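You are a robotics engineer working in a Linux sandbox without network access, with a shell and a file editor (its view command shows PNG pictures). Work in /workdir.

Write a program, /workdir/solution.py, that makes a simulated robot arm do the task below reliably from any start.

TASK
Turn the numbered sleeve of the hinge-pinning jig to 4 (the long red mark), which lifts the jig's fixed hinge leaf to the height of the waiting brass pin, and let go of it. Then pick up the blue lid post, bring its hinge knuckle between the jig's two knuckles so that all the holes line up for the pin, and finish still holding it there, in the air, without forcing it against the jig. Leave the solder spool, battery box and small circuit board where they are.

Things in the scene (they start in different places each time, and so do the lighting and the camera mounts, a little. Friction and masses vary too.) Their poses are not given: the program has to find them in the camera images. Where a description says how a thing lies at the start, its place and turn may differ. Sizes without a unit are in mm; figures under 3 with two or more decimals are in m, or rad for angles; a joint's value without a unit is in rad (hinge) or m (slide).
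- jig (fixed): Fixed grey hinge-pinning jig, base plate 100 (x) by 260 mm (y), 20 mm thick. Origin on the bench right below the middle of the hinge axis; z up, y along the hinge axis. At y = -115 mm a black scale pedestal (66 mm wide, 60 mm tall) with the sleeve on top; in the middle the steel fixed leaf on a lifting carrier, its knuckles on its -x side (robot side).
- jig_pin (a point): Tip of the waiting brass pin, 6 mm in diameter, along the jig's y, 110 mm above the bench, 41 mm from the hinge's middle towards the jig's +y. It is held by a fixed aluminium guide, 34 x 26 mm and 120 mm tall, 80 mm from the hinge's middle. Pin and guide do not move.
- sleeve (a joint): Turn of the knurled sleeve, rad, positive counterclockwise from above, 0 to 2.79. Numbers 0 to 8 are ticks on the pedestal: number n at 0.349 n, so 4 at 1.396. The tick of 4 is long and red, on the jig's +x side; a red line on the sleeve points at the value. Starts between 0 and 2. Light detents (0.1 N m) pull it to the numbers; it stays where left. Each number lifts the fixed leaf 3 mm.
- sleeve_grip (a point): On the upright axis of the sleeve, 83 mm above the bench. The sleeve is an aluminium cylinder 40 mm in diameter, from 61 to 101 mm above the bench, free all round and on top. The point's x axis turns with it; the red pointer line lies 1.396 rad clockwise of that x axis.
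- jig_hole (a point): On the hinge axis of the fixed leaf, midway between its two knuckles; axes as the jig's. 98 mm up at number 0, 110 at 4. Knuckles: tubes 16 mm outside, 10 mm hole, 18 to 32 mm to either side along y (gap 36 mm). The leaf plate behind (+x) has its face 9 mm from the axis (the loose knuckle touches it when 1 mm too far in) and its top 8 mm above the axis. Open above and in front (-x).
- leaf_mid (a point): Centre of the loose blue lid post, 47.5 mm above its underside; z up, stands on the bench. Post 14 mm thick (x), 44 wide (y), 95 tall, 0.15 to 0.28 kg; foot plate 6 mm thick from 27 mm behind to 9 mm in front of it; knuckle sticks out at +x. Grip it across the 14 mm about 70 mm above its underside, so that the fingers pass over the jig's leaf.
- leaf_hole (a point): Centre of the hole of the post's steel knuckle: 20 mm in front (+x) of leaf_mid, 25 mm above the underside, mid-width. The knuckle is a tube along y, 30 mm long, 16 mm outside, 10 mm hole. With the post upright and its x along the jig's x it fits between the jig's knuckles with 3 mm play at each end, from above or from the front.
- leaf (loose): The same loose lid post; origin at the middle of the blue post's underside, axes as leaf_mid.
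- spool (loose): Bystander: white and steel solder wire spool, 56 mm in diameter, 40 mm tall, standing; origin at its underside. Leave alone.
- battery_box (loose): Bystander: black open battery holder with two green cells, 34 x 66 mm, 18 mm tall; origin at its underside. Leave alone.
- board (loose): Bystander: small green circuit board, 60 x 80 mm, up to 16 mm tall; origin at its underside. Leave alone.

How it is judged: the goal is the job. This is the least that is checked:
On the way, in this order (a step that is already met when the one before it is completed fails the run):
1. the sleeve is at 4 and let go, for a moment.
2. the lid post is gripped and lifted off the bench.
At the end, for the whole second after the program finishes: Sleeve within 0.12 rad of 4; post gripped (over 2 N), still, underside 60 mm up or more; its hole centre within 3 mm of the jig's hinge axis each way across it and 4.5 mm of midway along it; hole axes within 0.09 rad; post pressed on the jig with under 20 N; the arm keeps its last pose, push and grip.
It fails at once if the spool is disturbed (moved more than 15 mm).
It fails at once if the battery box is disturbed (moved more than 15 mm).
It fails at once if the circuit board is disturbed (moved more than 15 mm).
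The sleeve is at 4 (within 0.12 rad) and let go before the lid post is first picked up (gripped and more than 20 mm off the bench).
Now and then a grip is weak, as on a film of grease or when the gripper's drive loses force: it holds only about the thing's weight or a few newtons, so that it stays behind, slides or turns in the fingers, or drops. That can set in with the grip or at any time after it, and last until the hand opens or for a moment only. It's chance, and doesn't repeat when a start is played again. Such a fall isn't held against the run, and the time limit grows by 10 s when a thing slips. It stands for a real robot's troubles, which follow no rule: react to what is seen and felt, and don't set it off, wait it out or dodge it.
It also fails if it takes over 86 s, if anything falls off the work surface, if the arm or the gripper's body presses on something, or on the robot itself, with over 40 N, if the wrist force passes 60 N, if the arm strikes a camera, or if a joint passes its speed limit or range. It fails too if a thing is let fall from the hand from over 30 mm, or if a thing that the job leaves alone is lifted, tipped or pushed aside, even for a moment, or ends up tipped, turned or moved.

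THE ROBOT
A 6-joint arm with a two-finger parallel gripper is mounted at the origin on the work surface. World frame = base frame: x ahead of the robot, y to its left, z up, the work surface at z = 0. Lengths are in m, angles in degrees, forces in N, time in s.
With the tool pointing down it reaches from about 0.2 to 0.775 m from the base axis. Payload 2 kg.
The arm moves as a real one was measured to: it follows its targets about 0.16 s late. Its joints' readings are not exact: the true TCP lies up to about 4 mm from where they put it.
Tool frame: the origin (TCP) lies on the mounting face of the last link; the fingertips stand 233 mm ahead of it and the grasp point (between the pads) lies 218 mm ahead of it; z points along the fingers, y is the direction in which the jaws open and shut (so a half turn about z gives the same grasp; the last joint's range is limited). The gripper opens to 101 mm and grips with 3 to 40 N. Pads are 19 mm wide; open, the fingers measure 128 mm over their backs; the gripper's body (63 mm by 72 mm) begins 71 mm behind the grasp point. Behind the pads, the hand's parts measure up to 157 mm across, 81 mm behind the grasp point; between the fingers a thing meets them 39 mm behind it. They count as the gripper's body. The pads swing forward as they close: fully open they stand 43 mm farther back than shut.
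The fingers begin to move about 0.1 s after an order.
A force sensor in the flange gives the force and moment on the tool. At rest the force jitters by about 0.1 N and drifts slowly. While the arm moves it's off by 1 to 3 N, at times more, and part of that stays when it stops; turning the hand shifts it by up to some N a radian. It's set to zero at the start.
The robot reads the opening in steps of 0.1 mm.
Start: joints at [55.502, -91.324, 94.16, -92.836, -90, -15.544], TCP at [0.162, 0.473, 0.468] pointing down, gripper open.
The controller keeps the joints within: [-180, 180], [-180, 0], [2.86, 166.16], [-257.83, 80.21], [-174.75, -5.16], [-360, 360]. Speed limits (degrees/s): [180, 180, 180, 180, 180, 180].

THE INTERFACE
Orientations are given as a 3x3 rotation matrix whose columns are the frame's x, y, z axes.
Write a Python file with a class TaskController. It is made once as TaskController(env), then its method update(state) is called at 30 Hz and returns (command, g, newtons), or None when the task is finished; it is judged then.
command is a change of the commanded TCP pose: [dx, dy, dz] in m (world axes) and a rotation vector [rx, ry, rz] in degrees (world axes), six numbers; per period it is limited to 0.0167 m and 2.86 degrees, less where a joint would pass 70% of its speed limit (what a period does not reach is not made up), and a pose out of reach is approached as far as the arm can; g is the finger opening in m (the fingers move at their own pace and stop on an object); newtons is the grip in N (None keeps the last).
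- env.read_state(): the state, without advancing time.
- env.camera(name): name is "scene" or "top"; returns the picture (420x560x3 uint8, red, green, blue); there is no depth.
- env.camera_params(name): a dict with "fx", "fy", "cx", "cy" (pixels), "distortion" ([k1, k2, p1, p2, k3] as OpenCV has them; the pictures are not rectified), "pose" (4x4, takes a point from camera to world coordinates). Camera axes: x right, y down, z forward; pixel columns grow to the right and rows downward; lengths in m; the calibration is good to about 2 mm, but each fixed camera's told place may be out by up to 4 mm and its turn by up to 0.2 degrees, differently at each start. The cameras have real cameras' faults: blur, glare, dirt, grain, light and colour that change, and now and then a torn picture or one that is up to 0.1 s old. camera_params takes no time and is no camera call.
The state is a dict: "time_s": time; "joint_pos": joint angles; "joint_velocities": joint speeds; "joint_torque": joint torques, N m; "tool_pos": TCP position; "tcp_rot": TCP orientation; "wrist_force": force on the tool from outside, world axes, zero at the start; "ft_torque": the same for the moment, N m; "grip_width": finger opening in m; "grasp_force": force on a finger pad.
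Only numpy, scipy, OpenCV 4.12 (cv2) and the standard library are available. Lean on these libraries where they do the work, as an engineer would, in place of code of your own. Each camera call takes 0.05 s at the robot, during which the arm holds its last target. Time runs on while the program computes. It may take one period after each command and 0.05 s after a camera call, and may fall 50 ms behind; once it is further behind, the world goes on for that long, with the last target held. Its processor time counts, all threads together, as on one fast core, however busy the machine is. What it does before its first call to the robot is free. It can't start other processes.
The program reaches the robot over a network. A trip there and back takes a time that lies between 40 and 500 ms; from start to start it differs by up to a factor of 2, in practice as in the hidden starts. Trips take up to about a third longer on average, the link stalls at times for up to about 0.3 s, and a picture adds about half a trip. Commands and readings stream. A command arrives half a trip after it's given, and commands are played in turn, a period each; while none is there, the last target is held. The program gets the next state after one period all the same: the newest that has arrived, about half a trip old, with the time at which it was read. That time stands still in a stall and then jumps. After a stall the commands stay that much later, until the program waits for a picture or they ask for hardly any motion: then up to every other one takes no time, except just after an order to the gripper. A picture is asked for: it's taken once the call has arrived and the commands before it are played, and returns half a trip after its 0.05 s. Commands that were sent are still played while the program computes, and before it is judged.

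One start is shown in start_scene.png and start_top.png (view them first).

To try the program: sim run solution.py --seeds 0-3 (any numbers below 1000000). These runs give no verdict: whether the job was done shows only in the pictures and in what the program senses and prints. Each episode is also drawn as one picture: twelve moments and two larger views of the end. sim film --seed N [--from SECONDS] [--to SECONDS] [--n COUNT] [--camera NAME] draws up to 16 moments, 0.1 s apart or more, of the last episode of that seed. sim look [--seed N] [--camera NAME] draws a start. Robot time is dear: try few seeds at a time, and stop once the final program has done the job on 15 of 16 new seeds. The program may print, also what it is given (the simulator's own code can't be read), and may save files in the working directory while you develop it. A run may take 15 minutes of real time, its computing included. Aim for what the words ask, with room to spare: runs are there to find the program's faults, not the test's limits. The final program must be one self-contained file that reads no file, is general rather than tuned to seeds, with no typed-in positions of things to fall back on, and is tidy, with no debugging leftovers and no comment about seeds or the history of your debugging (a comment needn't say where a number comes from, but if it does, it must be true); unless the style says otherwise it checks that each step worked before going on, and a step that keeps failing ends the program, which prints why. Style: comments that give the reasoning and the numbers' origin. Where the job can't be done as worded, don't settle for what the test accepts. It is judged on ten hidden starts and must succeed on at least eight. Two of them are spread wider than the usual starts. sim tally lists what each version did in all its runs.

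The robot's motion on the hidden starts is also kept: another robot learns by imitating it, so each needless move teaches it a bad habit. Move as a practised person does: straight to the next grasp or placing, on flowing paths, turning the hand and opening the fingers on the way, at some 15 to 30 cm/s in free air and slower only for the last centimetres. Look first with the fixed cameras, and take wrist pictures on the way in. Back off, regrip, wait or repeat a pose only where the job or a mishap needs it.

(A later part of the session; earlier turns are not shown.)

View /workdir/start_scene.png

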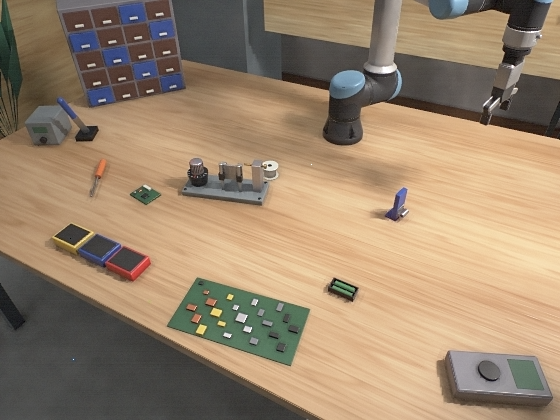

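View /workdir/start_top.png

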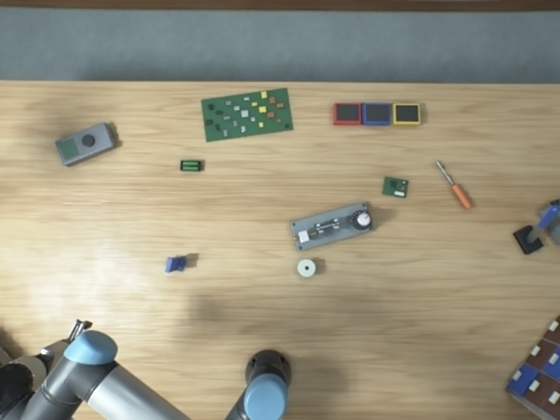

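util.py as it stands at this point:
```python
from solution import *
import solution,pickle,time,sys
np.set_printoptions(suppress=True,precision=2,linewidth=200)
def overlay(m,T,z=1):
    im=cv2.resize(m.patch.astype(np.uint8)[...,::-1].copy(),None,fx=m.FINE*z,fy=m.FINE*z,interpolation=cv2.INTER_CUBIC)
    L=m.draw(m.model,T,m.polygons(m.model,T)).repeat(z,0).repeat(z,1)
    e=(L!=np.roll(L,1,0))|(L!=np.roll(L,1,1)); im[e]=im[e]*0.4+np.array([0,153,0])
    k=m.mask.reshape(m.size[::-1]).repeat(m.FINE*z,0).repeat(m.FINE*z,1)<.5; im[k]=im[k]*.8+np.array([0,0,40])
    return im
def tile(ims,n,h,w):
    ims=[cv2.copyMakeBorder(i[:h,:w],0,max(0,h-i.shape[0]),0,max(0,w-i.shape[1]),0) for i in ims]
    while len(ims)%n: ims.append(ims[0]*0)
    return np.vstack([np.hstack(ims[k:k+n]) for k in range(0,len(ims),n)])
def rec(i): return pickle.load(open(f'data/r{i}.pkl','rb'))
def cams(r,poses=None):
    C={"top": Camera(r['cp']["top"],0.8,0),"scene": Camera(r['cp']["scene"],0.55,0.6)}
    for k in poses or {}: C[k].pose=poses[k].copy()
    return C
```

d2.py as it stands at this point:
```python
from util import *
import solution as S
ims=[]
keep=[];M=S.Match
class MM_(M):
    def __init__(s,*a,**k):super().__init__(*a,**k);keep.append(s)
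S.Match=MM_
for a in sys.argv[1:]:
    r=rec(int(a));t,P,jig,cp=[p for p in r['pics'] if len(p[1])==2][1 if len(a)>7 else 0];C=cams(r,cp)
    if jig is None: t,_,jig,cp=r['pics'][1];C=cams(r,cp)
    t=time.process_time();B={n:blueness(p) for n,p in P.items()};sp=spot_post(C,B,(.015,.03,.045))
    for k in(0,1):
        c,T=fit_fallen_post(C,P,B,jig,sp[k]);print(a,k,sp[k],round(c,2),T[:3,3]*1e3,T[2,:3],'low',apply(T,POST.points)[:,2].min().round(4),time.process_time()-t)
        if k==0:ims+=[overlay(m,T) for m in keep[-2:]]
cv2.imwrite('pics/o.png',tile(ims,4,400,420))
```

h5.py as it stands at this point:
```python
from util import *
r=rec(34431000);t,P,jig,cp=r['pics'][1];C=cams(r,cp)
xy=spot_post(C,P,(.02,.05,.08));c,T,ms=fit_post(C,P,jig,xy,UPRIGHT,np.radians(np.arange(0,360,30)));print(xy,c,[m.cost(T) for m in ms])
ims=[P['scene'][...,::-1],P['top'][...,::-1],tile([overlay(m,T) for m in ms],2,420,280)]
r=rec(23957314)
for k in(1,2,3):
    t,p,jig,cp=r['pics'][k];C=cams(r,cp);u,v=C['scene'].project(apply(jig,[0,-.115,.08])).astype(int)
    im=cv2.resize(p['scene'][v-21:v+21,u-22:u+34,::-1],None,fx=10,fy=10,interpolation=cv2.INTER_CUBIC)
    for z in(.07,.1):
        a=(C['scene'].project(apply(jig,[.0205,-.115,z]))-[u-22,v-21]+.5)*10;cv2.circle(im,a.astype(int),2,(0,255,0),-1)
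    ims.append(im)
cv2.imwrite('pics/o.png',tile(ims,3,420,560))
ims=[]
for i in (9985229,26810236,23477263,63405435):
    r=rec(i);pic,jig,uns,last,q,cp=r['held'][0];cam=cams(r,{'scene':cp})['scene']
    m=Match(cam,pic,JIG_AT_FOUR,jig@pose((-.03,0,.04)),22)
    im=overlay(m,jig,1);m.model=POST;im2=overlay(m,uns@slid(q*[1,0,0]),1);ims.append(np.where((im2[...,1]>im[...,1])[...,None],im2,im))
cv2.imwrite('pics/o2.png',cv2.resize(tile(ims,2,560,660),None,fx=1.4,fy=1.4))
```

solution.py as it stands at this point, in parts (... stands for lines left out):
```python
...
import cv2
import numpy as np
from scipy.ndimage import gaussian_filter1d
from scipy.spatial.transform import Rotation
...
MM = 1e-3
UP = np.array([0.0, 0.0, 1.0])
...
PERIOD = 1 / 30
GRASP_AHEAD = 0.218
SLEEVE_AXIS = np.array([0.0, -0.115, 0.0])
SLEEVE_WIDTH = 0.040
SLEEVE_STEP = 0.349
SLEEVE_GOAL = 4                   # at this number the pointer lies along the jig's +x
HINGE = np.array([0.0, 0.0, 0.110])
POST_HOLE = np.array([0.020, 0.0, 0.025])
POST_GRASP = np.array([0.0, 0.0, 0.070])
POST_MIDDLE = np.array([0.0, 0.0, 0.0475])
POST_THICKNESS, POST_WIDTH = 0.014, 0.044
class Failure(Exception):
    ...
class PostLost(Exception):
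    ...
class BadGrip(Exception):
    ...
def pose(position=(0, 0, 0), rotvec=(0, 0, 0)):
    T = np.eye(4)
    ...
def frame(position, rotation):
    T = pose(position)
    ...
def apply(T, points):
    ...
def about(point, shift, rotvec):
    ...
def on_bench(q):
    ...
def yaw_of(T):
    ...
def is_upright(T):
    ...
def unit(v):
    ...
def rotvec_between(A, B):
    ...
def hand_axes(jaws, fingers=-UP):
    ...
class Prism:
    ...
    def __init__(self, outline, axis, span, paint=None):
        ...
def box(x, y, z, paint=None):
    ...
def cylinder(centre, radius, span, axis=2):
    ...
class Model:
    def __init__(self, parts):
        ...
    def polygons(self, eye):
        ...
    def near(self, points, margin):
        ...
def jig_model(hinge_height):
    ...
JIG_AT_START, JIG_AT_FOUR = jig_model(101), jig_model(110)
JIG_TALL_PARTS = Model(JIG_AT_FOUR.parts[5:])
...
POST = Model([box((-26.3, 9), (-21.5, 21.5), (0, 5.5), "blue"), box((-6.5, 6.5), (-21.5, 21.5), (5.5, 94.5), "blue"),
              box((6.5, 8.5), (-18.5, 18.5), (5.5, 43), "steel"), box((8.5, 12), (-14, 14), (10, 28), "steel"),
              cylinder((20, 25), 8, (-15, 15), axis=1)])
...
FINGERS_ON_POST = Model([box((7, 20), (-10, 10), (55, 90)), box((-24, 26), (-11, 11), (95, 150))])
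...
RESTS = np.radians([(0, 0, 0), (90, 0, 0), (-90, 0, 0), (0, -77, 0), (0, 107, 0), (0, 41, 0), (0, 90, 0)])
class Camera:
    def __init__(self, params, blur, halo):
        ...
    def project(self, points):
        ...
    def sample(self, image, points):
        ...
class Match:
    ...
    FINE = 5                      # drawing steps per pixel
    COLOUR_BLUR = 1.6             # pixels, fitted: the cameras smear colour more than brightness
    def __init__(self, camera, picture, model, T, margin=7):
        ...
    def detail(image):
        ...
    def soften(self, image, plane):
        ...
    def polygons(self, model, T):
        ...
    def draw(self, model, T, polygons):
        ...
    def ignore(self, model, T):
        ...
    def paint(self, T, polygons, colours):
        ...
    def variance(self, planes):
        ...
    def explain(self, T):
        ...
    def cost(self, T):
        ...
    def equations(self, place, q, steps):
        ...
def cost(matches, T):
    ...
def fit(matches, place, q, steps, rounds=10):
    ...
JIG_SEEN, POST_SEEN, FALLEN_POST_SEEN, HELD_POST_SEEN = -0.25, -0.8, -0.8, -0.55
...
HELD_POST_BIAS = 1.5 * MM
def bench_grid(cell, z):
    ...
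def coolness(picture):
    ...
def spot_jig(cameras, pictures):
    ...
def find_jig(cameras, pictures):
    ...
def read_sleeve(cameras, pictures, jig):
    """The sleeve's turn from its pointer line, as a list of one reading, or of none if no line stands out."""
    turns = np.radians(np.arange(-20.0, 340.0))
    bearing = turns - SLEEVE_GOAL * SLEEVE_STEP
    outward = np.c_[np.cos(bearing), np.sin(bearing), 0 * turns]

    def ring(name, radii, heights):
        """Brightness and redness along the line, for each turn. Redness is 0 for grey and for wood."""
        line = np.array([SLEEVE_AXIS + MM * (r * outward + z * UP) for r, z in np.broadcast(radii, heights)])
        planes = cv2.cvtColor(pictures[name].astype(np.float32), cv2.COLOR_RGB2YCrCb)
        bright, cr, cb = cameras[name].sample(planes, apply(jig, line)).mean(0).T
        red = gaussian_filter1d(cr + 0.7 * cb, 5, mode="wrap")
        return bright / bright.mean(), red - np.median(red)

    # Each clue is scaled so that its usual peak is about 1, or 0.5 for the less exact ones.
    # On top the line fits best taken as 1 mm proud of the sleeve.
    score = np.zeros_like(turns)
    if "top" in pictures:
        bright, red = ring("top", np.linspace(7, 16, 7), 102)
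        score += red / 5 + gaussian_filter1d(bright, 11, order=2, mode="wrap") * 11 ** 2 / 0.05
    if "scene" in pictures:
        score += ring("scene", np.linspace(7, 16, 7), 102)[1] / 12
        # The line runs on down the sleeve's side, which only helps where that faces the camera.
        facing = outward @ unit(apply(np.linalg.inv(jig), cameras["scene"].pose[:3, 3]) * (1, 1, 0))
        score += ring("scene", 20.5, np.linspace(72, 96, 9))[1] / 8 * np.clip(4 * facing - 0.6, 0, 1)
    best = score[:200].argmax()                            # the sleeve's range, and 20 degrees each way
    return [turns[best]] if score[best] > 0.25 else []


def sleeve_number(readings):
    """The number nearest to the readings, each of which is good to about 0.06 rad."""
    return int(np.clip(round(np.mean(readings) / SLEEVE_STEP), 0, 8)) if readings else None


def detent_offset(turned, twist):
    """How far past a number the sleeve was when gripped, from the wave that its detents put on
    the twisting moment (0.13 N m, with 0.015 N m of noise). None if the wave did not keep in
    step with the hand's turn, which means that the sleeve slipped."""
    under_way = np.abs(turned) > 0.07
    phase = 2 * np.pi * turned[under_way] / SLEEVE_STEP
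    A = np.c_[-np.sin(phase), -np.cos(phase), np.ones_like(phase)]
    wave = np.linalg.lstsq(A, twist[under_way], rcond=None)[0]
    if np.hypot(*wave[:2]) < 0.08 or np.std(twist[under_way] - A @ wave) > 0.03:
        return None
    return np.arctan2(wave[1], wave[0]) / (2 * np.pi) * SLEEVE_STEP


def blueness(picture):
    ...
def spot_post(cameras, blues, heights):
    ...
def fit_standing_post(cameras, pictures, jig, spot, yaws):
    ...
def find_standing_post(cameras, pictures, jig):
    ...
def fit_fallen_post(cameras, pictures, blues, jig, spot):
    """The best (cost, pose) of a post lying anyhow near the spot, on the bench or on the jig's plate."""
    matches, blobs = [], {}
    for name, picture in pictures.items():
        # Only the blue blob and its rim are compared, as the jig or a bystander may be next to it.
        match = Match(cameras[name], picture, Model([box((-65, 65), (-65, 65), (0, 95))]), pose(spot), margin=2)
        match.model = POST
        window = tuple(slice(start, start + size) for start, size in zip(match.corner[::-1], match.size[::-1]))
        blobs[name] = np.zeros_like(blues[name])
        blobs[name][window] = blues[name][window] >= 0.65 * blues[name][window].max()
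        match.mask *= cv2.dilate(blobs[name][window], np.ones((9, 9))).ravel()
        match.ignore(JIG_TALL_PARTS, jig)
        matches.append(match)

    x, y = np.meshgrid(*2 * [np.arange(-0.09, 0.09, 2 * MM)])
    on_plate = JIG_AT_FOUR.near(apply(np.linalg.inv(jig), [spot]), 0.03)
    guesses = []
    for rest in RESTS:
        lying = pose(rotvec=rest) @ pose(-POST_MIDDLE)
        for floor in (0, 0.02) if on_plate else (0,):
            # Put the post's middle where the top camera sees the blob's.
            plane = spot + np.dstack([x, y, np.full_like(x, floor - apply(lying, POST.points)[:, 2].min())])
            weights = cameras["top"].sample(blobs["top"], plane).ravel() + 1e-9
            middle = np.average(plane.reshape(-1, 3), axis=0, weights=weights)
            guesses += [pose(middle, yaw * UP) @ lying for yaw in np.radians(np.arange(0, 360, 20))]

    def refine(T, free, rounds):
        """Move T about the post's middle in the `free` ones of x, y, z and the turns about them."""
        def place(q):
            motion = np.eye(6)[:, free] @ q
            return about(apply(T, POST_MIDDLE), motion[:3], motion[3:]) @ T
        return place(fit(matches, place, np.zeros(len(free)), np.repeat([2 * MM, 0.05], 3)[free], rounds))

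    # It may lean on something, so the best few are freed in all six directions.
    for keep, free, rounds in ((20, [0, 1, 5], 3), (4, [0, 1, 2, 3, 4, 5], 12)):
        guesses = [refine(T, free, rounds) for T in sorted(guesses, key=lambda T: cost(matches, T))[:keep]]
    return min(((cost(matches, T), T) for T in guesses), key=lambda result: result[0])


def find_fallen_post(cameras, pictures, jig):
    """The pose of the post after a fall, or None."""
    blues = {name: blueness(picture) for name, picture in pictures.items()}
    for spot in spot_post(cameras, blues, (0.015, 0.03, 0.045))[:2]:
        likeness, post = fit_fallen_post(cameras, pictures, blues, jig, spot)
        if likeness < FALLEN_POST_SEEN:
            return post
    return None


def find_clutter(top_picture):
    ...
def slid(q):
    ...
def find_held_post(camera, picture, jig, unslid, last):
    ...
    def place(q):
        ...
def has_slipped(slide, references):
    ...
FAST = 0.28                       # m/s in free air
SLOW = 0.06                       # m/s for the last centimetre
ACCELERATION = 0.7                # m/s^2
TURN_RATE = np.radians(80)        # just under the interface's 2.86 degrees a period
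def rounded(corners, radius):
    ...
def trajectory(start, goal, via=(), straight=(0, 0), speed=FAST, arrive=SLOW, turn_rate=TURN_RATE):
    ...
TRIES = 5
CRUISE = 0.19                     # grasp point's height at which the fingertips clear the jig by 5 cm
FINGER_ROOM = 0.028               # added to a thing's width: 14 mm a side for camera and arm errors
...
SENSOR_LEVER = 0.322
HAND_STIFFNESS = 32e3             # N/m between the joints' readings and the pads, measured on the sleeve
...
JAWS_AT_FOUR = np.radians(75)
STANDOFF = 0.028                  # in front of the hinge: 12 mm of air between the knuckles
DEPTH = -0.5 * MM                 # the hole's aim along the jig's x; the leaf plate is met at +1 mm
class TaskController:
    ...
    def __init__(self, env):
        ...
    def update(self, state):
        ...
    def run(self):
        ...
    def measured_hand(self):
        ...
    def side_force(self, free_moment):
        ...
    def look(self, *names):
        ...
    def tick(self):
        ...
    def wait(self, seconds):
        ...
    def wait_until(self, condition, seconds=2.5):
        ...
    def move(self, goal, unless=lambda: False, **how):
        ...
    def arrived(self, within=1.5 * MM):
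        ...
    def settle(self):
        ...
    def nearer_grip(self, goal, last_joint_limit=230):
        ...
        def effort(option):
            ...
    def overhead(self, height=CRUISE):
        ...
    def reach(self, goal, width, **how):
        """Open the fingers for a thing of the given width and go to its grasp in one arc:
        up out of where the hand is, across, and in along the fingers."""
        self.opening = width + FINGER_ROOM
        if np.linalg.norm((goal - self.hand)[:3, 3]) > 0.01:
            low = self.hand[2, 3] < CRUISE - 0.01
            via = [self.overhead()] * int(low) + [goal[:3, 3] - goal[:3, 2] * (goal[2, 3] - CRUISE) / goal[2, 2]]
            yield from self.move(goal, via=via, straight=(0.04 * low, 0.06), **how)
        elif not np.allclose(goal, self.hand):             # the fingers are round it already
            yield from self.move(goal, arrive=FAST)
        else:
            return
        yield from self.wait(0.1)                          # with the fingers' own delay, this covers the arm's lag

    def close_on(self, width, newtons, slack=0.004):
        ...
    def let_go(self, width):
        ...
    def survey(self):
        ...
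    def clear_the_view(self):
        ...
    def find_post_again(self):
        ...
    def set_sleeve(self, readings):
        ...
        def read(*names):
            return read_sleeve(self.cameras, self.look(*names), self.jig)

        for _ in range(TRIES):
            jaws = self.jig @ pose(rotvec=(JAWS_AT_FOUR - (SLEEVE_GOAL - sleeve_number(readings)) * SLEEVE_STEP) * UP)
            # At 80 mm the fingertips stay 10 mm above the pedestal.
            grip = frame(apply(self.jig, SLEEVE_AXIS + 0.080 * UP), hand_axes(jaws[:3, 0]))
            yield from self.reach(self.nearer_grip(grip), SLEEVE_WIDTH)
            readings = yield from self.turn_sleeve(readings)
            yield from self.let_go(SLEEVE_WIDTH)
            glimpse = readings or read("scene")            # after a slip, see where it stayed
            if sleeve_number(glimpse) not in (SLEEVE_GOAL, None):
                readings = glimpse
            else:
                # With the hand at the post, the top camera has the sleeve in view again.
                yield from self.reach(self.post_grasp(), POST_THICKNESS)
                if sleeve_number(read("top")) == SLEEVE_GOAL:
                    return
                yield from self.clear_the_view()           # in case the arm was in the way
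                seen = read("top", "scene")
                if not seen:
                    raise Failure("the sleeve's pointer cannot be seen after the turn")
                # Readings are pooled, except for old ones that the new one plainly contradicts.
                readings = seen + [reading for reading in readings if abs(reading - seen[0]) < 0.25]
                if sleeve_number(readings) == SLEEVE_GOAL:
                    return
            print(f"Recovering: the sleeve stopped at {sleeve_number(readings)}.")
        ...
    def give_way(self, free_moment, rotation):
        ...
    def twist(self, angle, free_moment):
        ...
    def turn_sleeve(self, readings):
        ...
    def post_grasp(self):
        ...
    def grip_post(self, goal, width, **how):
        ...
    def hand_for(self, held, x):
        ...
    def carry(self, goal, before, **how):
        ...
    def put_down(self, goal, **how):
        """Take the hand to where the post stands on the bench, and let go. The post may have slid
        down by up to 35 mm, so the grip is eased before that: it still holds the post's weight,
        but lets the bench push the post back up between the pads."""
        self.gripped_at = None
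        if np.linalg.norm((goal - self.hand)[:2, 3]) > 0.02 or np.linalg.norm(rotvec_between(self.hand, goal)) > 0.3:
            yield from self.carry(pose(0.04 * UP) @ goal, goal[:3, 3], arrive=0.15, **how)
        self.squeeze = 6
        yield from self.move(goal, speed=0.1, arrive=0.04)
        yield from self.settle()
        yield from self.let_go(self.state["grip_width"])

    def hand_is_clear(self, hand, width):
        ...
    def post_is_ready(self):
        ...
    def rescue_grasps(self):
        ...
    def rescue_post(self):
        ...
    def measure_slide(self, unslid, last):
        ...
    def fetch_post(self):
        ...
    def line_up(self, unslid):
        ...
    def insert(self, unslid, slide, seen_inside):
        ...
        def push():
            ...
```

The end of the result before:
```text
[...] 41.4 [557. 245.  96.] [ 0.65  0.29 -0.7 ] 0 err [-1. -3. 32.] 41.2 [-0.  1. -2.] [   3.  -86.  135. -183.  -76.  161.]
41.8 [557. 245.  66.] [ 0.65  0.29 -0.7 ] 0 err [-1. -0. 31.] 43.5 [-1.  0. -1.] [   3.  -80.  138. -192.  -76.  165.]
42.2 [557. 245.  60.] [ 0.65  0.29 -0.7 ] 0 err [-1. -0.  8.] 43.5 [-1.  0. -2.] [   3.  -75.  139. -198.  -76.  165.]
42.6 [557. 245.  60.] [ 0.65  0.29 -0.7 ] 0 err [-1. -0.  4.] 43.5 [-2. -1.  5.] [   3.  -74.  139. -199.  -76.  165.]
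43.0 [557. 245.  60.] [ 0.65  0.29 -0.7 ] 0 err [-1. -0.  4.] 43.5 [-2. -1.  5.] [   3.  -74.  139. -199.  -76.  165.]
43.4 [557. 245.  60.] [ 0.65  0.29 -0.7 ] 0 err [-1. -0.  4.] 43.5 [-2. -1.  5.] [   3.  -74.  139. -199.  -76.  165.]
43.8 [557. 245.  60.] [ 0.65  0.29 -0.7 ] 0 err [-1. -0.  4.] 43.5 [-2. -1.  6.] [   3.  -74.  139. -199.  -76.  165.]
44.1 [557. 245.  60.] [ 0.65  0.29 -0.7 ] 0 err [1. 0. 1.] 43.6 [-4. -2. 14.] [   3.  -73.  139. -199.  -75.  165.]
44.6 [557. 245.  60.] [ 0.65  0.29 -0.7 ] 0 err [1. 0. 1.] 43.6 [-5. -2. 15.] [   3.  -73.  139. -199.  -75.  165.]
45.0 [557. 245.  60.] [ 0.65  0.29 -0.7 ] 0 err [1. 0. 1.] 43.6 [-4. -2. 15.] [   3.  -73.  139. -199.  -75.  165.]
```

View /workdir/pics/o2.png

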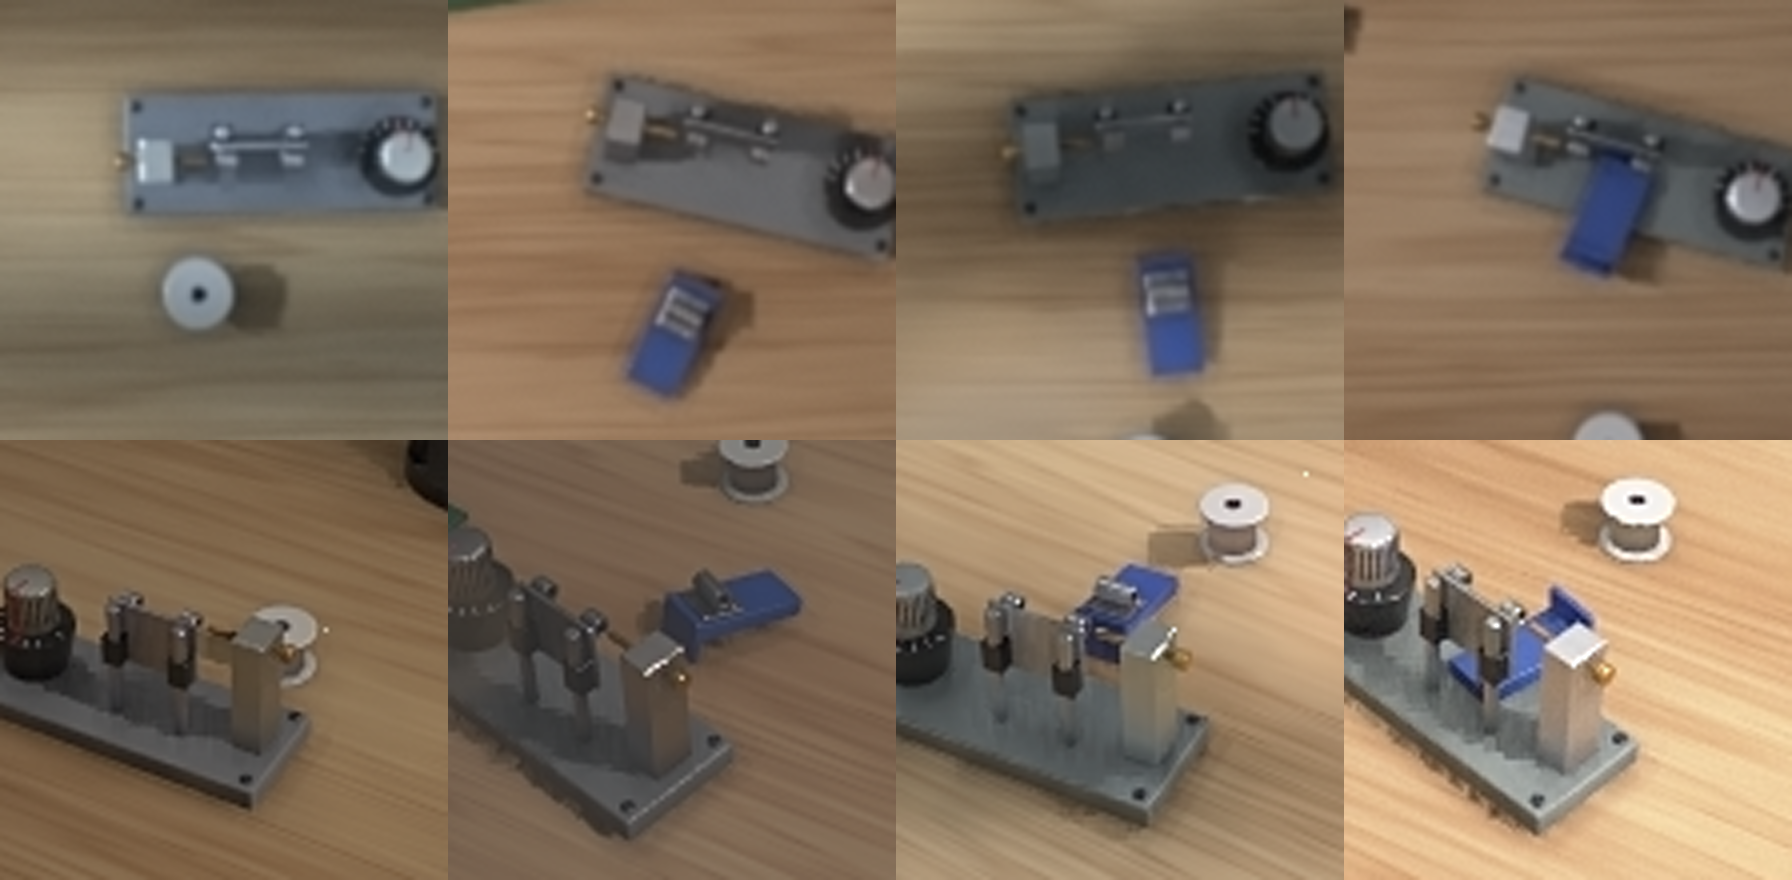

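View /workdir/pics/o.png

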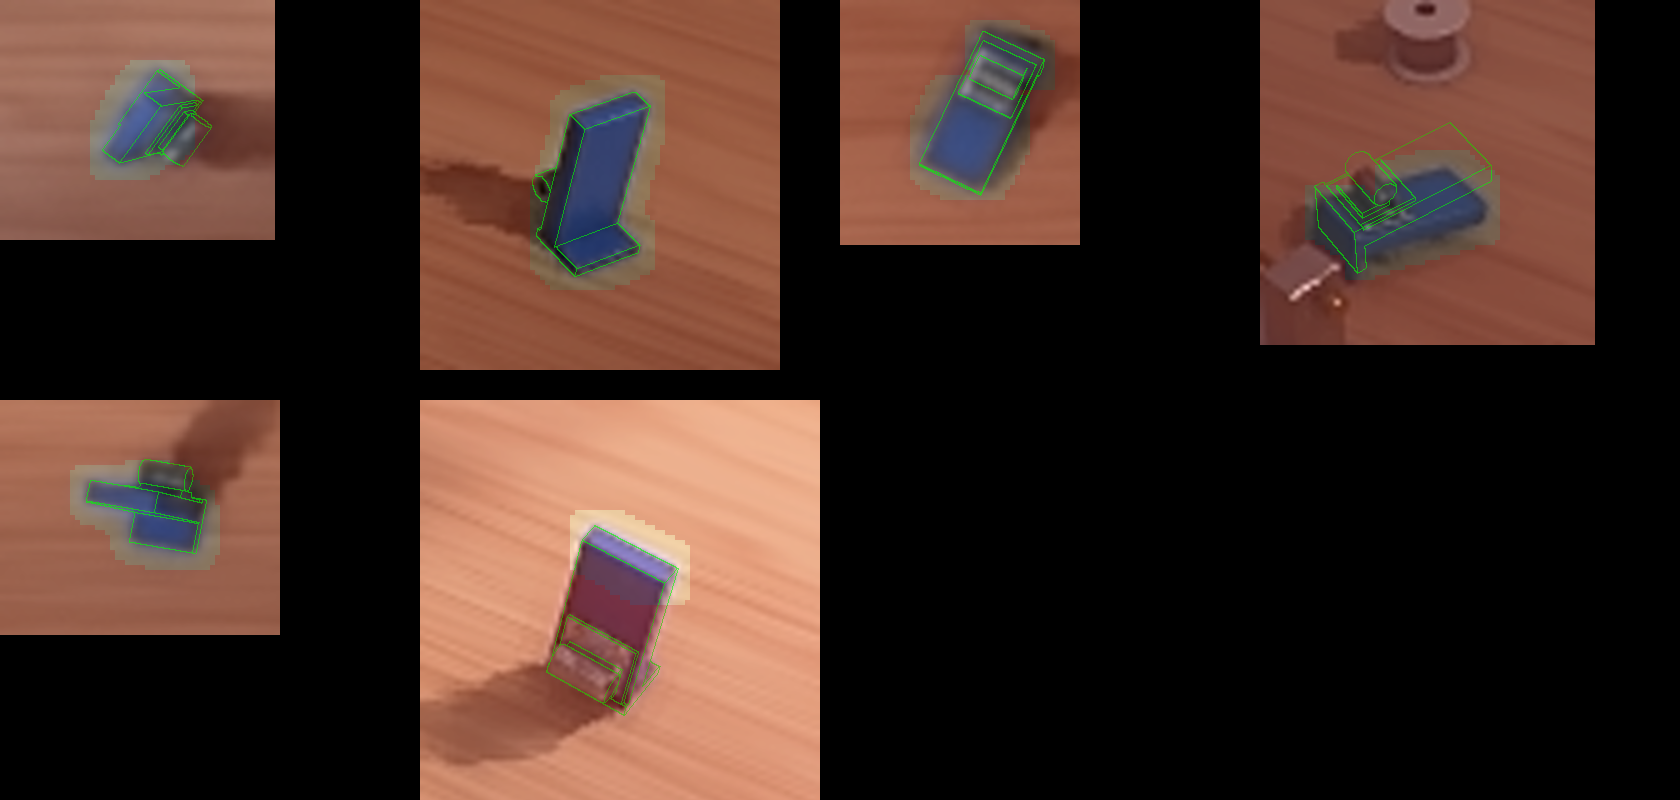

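```bash
cd /workdir; python3 - <<'E'
s=open('solution.py').read()
def rep(a,b):
    global s
    assert s.count(a)==1,a
    s=s.replace(a,b)
def between(a,b,new):
    global s
    i=s.index(a);j=s.index(b,i) if b else len(s)
    s=s[:i]+new+s[j:]
between("        blobs[name] = np.zeros_like","        match.ignore(JIG_TALL",'''        blue = blues[name][window]
        _, pieces, stats, _ = cv2.connectedComponentsWithStats((blue >= 0.6 * blue.max()).astype(np.uint8))
        areas = np.r_[0, stats[1:, cv2.CC_STAT_AREA]]
        # The steel leaf can split the blob, so take the hull of its larger pieces.
        hull = cv2.convexHull(np.argwhere(areas[pieces] >= 0.08 * areas.max())[:, ::-1].astype(np.int32))
        blobs[name] = cv2.fillConvexPoly(np.zeros_like(blues[name]), hull + match.corner, 1.0)
        match.mask *= cv2.dilate(blobs[name][window], np.ones((11, 11))).ravel()
''')
between("    # It may lean on something","def find_fallen_post",'''    for keep, rounds in ((24, 3), (5, 10)):
        guesses = [refine(T, [0, 1, 5], rounds) for T in sorted(guesses, key=lambda T: cost(matches, T))[:keep]]
    # It may lean on something instead, but that freedom has to earn a clearly better fit.
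    leaning = [refine(T, [0, 1, 2, 3, 4, 5], 12) for T in guesses[:3]]
    return min([(cost(matches, T), T) for T in guesses] + [(cost(matches, T) + 0.25, T) for T in leaning],
               key=lambda result: result[0])


''')
rep("    return [turns[best]] if","    # In practice pictures the peak fell 2 degrees short of the felt detents, on average.\n    return [turns[best] + np.radians(2)] if")
rep('''def detent_offset''','''def pooled(seen, earlier):
    """A new reading together with the earlier ones that it does not plainly contradict."""
    return seen + [reading for reading in earlier if seen and abs(reading - seen[0]) < 0.25]


def detent_offset''')
between('''                if sleeve_number(read("top")) ==''','''            print(f"Recovering: the sleeve''','''                if sleeve_number(pooled(read("top"), readings)) == SLEEVE_GOAL:
                    return
                yield from self.clear_the_view()           # in case the arm was in the way
                readings = pooled(read("top", "scene"), readings)
                if not readings:
                    raise Failure("the sleeve's pointer cannot be seen after the turn")
                if sleeve_number(readings) == SLEEVE_GOAL:
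                    return
''')
rep("via = [self.overhead()] * int(low) + [goal[:3, 3] - goal[:3, 2] * (goal[2, 3] - CRUISE) / goal[2, 2]]","via = [self.overhead()] * int(low) + [np.r_[goal[:2, 3], CRUISE]]")
rep("across, and in along the fingers.","across, and down.")
rep('''        yield from self.move(goal, speed=0.1, arrive=0.04)
        yield from self.settle()
''','''        yield from self.move(goal, speed=0.1, arrive=0.04)
        yield from self.wait(0.15)                         # with the fingers' own delay, this covers the arm's lag
''')
open('solution.py','w').write(s)
E
cat > d2.py <<'E'
from util import *
import solution as S, multiprocessing as mp
keep=[];M=S.Match
class MM_(M):
    def __init__(s,*a,**k):super().__init__(*a,**k);keep.append(s)
S.Match=MM_
def one(a):
    r=rec(a[0]);t0,P,jig,cp=r['pics'][a[1]];C=cams(r,cp)
    t=time.process_time();B={n:blueness(p) for n,p in P.items()};sp=spot_post(C,B,(.015,.03,.045))
    c,T=fit_fallen_post(C,P,B,jig,sp[0]);print(a,round(t0),round(c,2),T[:3,3]*1e3,T[2,:3],'low',apply(T,POST.points)[:,2].min().round(4),round(time.process_time()-t,1))
    return [overlay(m,T) for m in keep[-2:]]
J=[]
for a,n in ((67201182,1),(35059191,1),(44443172,1),(69207679,2),(66656797,5),(62439452,2),(1845415,1)):
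    J+=[(a,k) for k,p in enumerate(rec(a)['pics']) if len(p[1])==2 and p[0]>15][:n]
cv2.imwrite('pics/o.png',tile(sum(mp.Pool(4).map(one,J),[]),6,340,320))
r=rec(69207679);P=r['pics'][0][1]['top'];cv2.imwrite('pics/o2.png',np.hstack([P[...,::-1],np.dstack([find_clutter(P)*255]*3).astype('u1')]))
E
OPENBLAS_NUM_THREADS=1 python3 d2.py
```

View /workdir/pics/o.png

View /workdir/pics/o2.png

```text
(69207679, 3) 18 -1.0 [497.12  57.59  28.  ] [-1.  0.  0.] low 0.0 3.9
(66656797, 10) 61 -2.21 [420.51 306.6   21.5 ] [0. 1. 0.] low -0.0 3.0
(67201182, 3) 18 -1.95 [468.1   68.46  21.5 ] [0. 1. 0.] low -0.0 1.7
(69207679, 4) 32 -1.88 [459.37 432.18  34.09] [-0.96  0.   -0.29] low -0.0 2.5
(62439452, 4) 20 -1.6 [543.54 -81.47  27.69] [ 0.98  0.02 -0.21] low 0.0004 2.8
(35059191, 3) 19 -1.76 [502.67   2.96  21.5 ] [0. 1. 0.] low -0.0 2.1
(66656797, 6) 39 -0.9 [426.65 333.71  23.11] [ 1.   -0.01 -0.09] low -0.0039 2.5
(62439452, 5) 31 -0.82 [542.17 -87.6   20.34] [ 0.99  0.12 -0.01] low -0.0084 2.4
(44443172, 3) 17 -1.3 [458.56   2.63  27.84] [ 0.97  0.   -0.23] low -0.0001 2.0
(66656797, 5) 24 -0.73 [363.94 -83.83  25.63] [0.97 0.   0.22] low -0.0 1.7
(66656797, 8) 53 -0.66 [391.84 356.61  -0.  ] [0. 0. 1.] low -0.0 2.2
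(1845415, 4) 20 -1.0 [438.63 -99.91  11.51] [ 0.96 -0.    0.26] low -0.014 1.7
```

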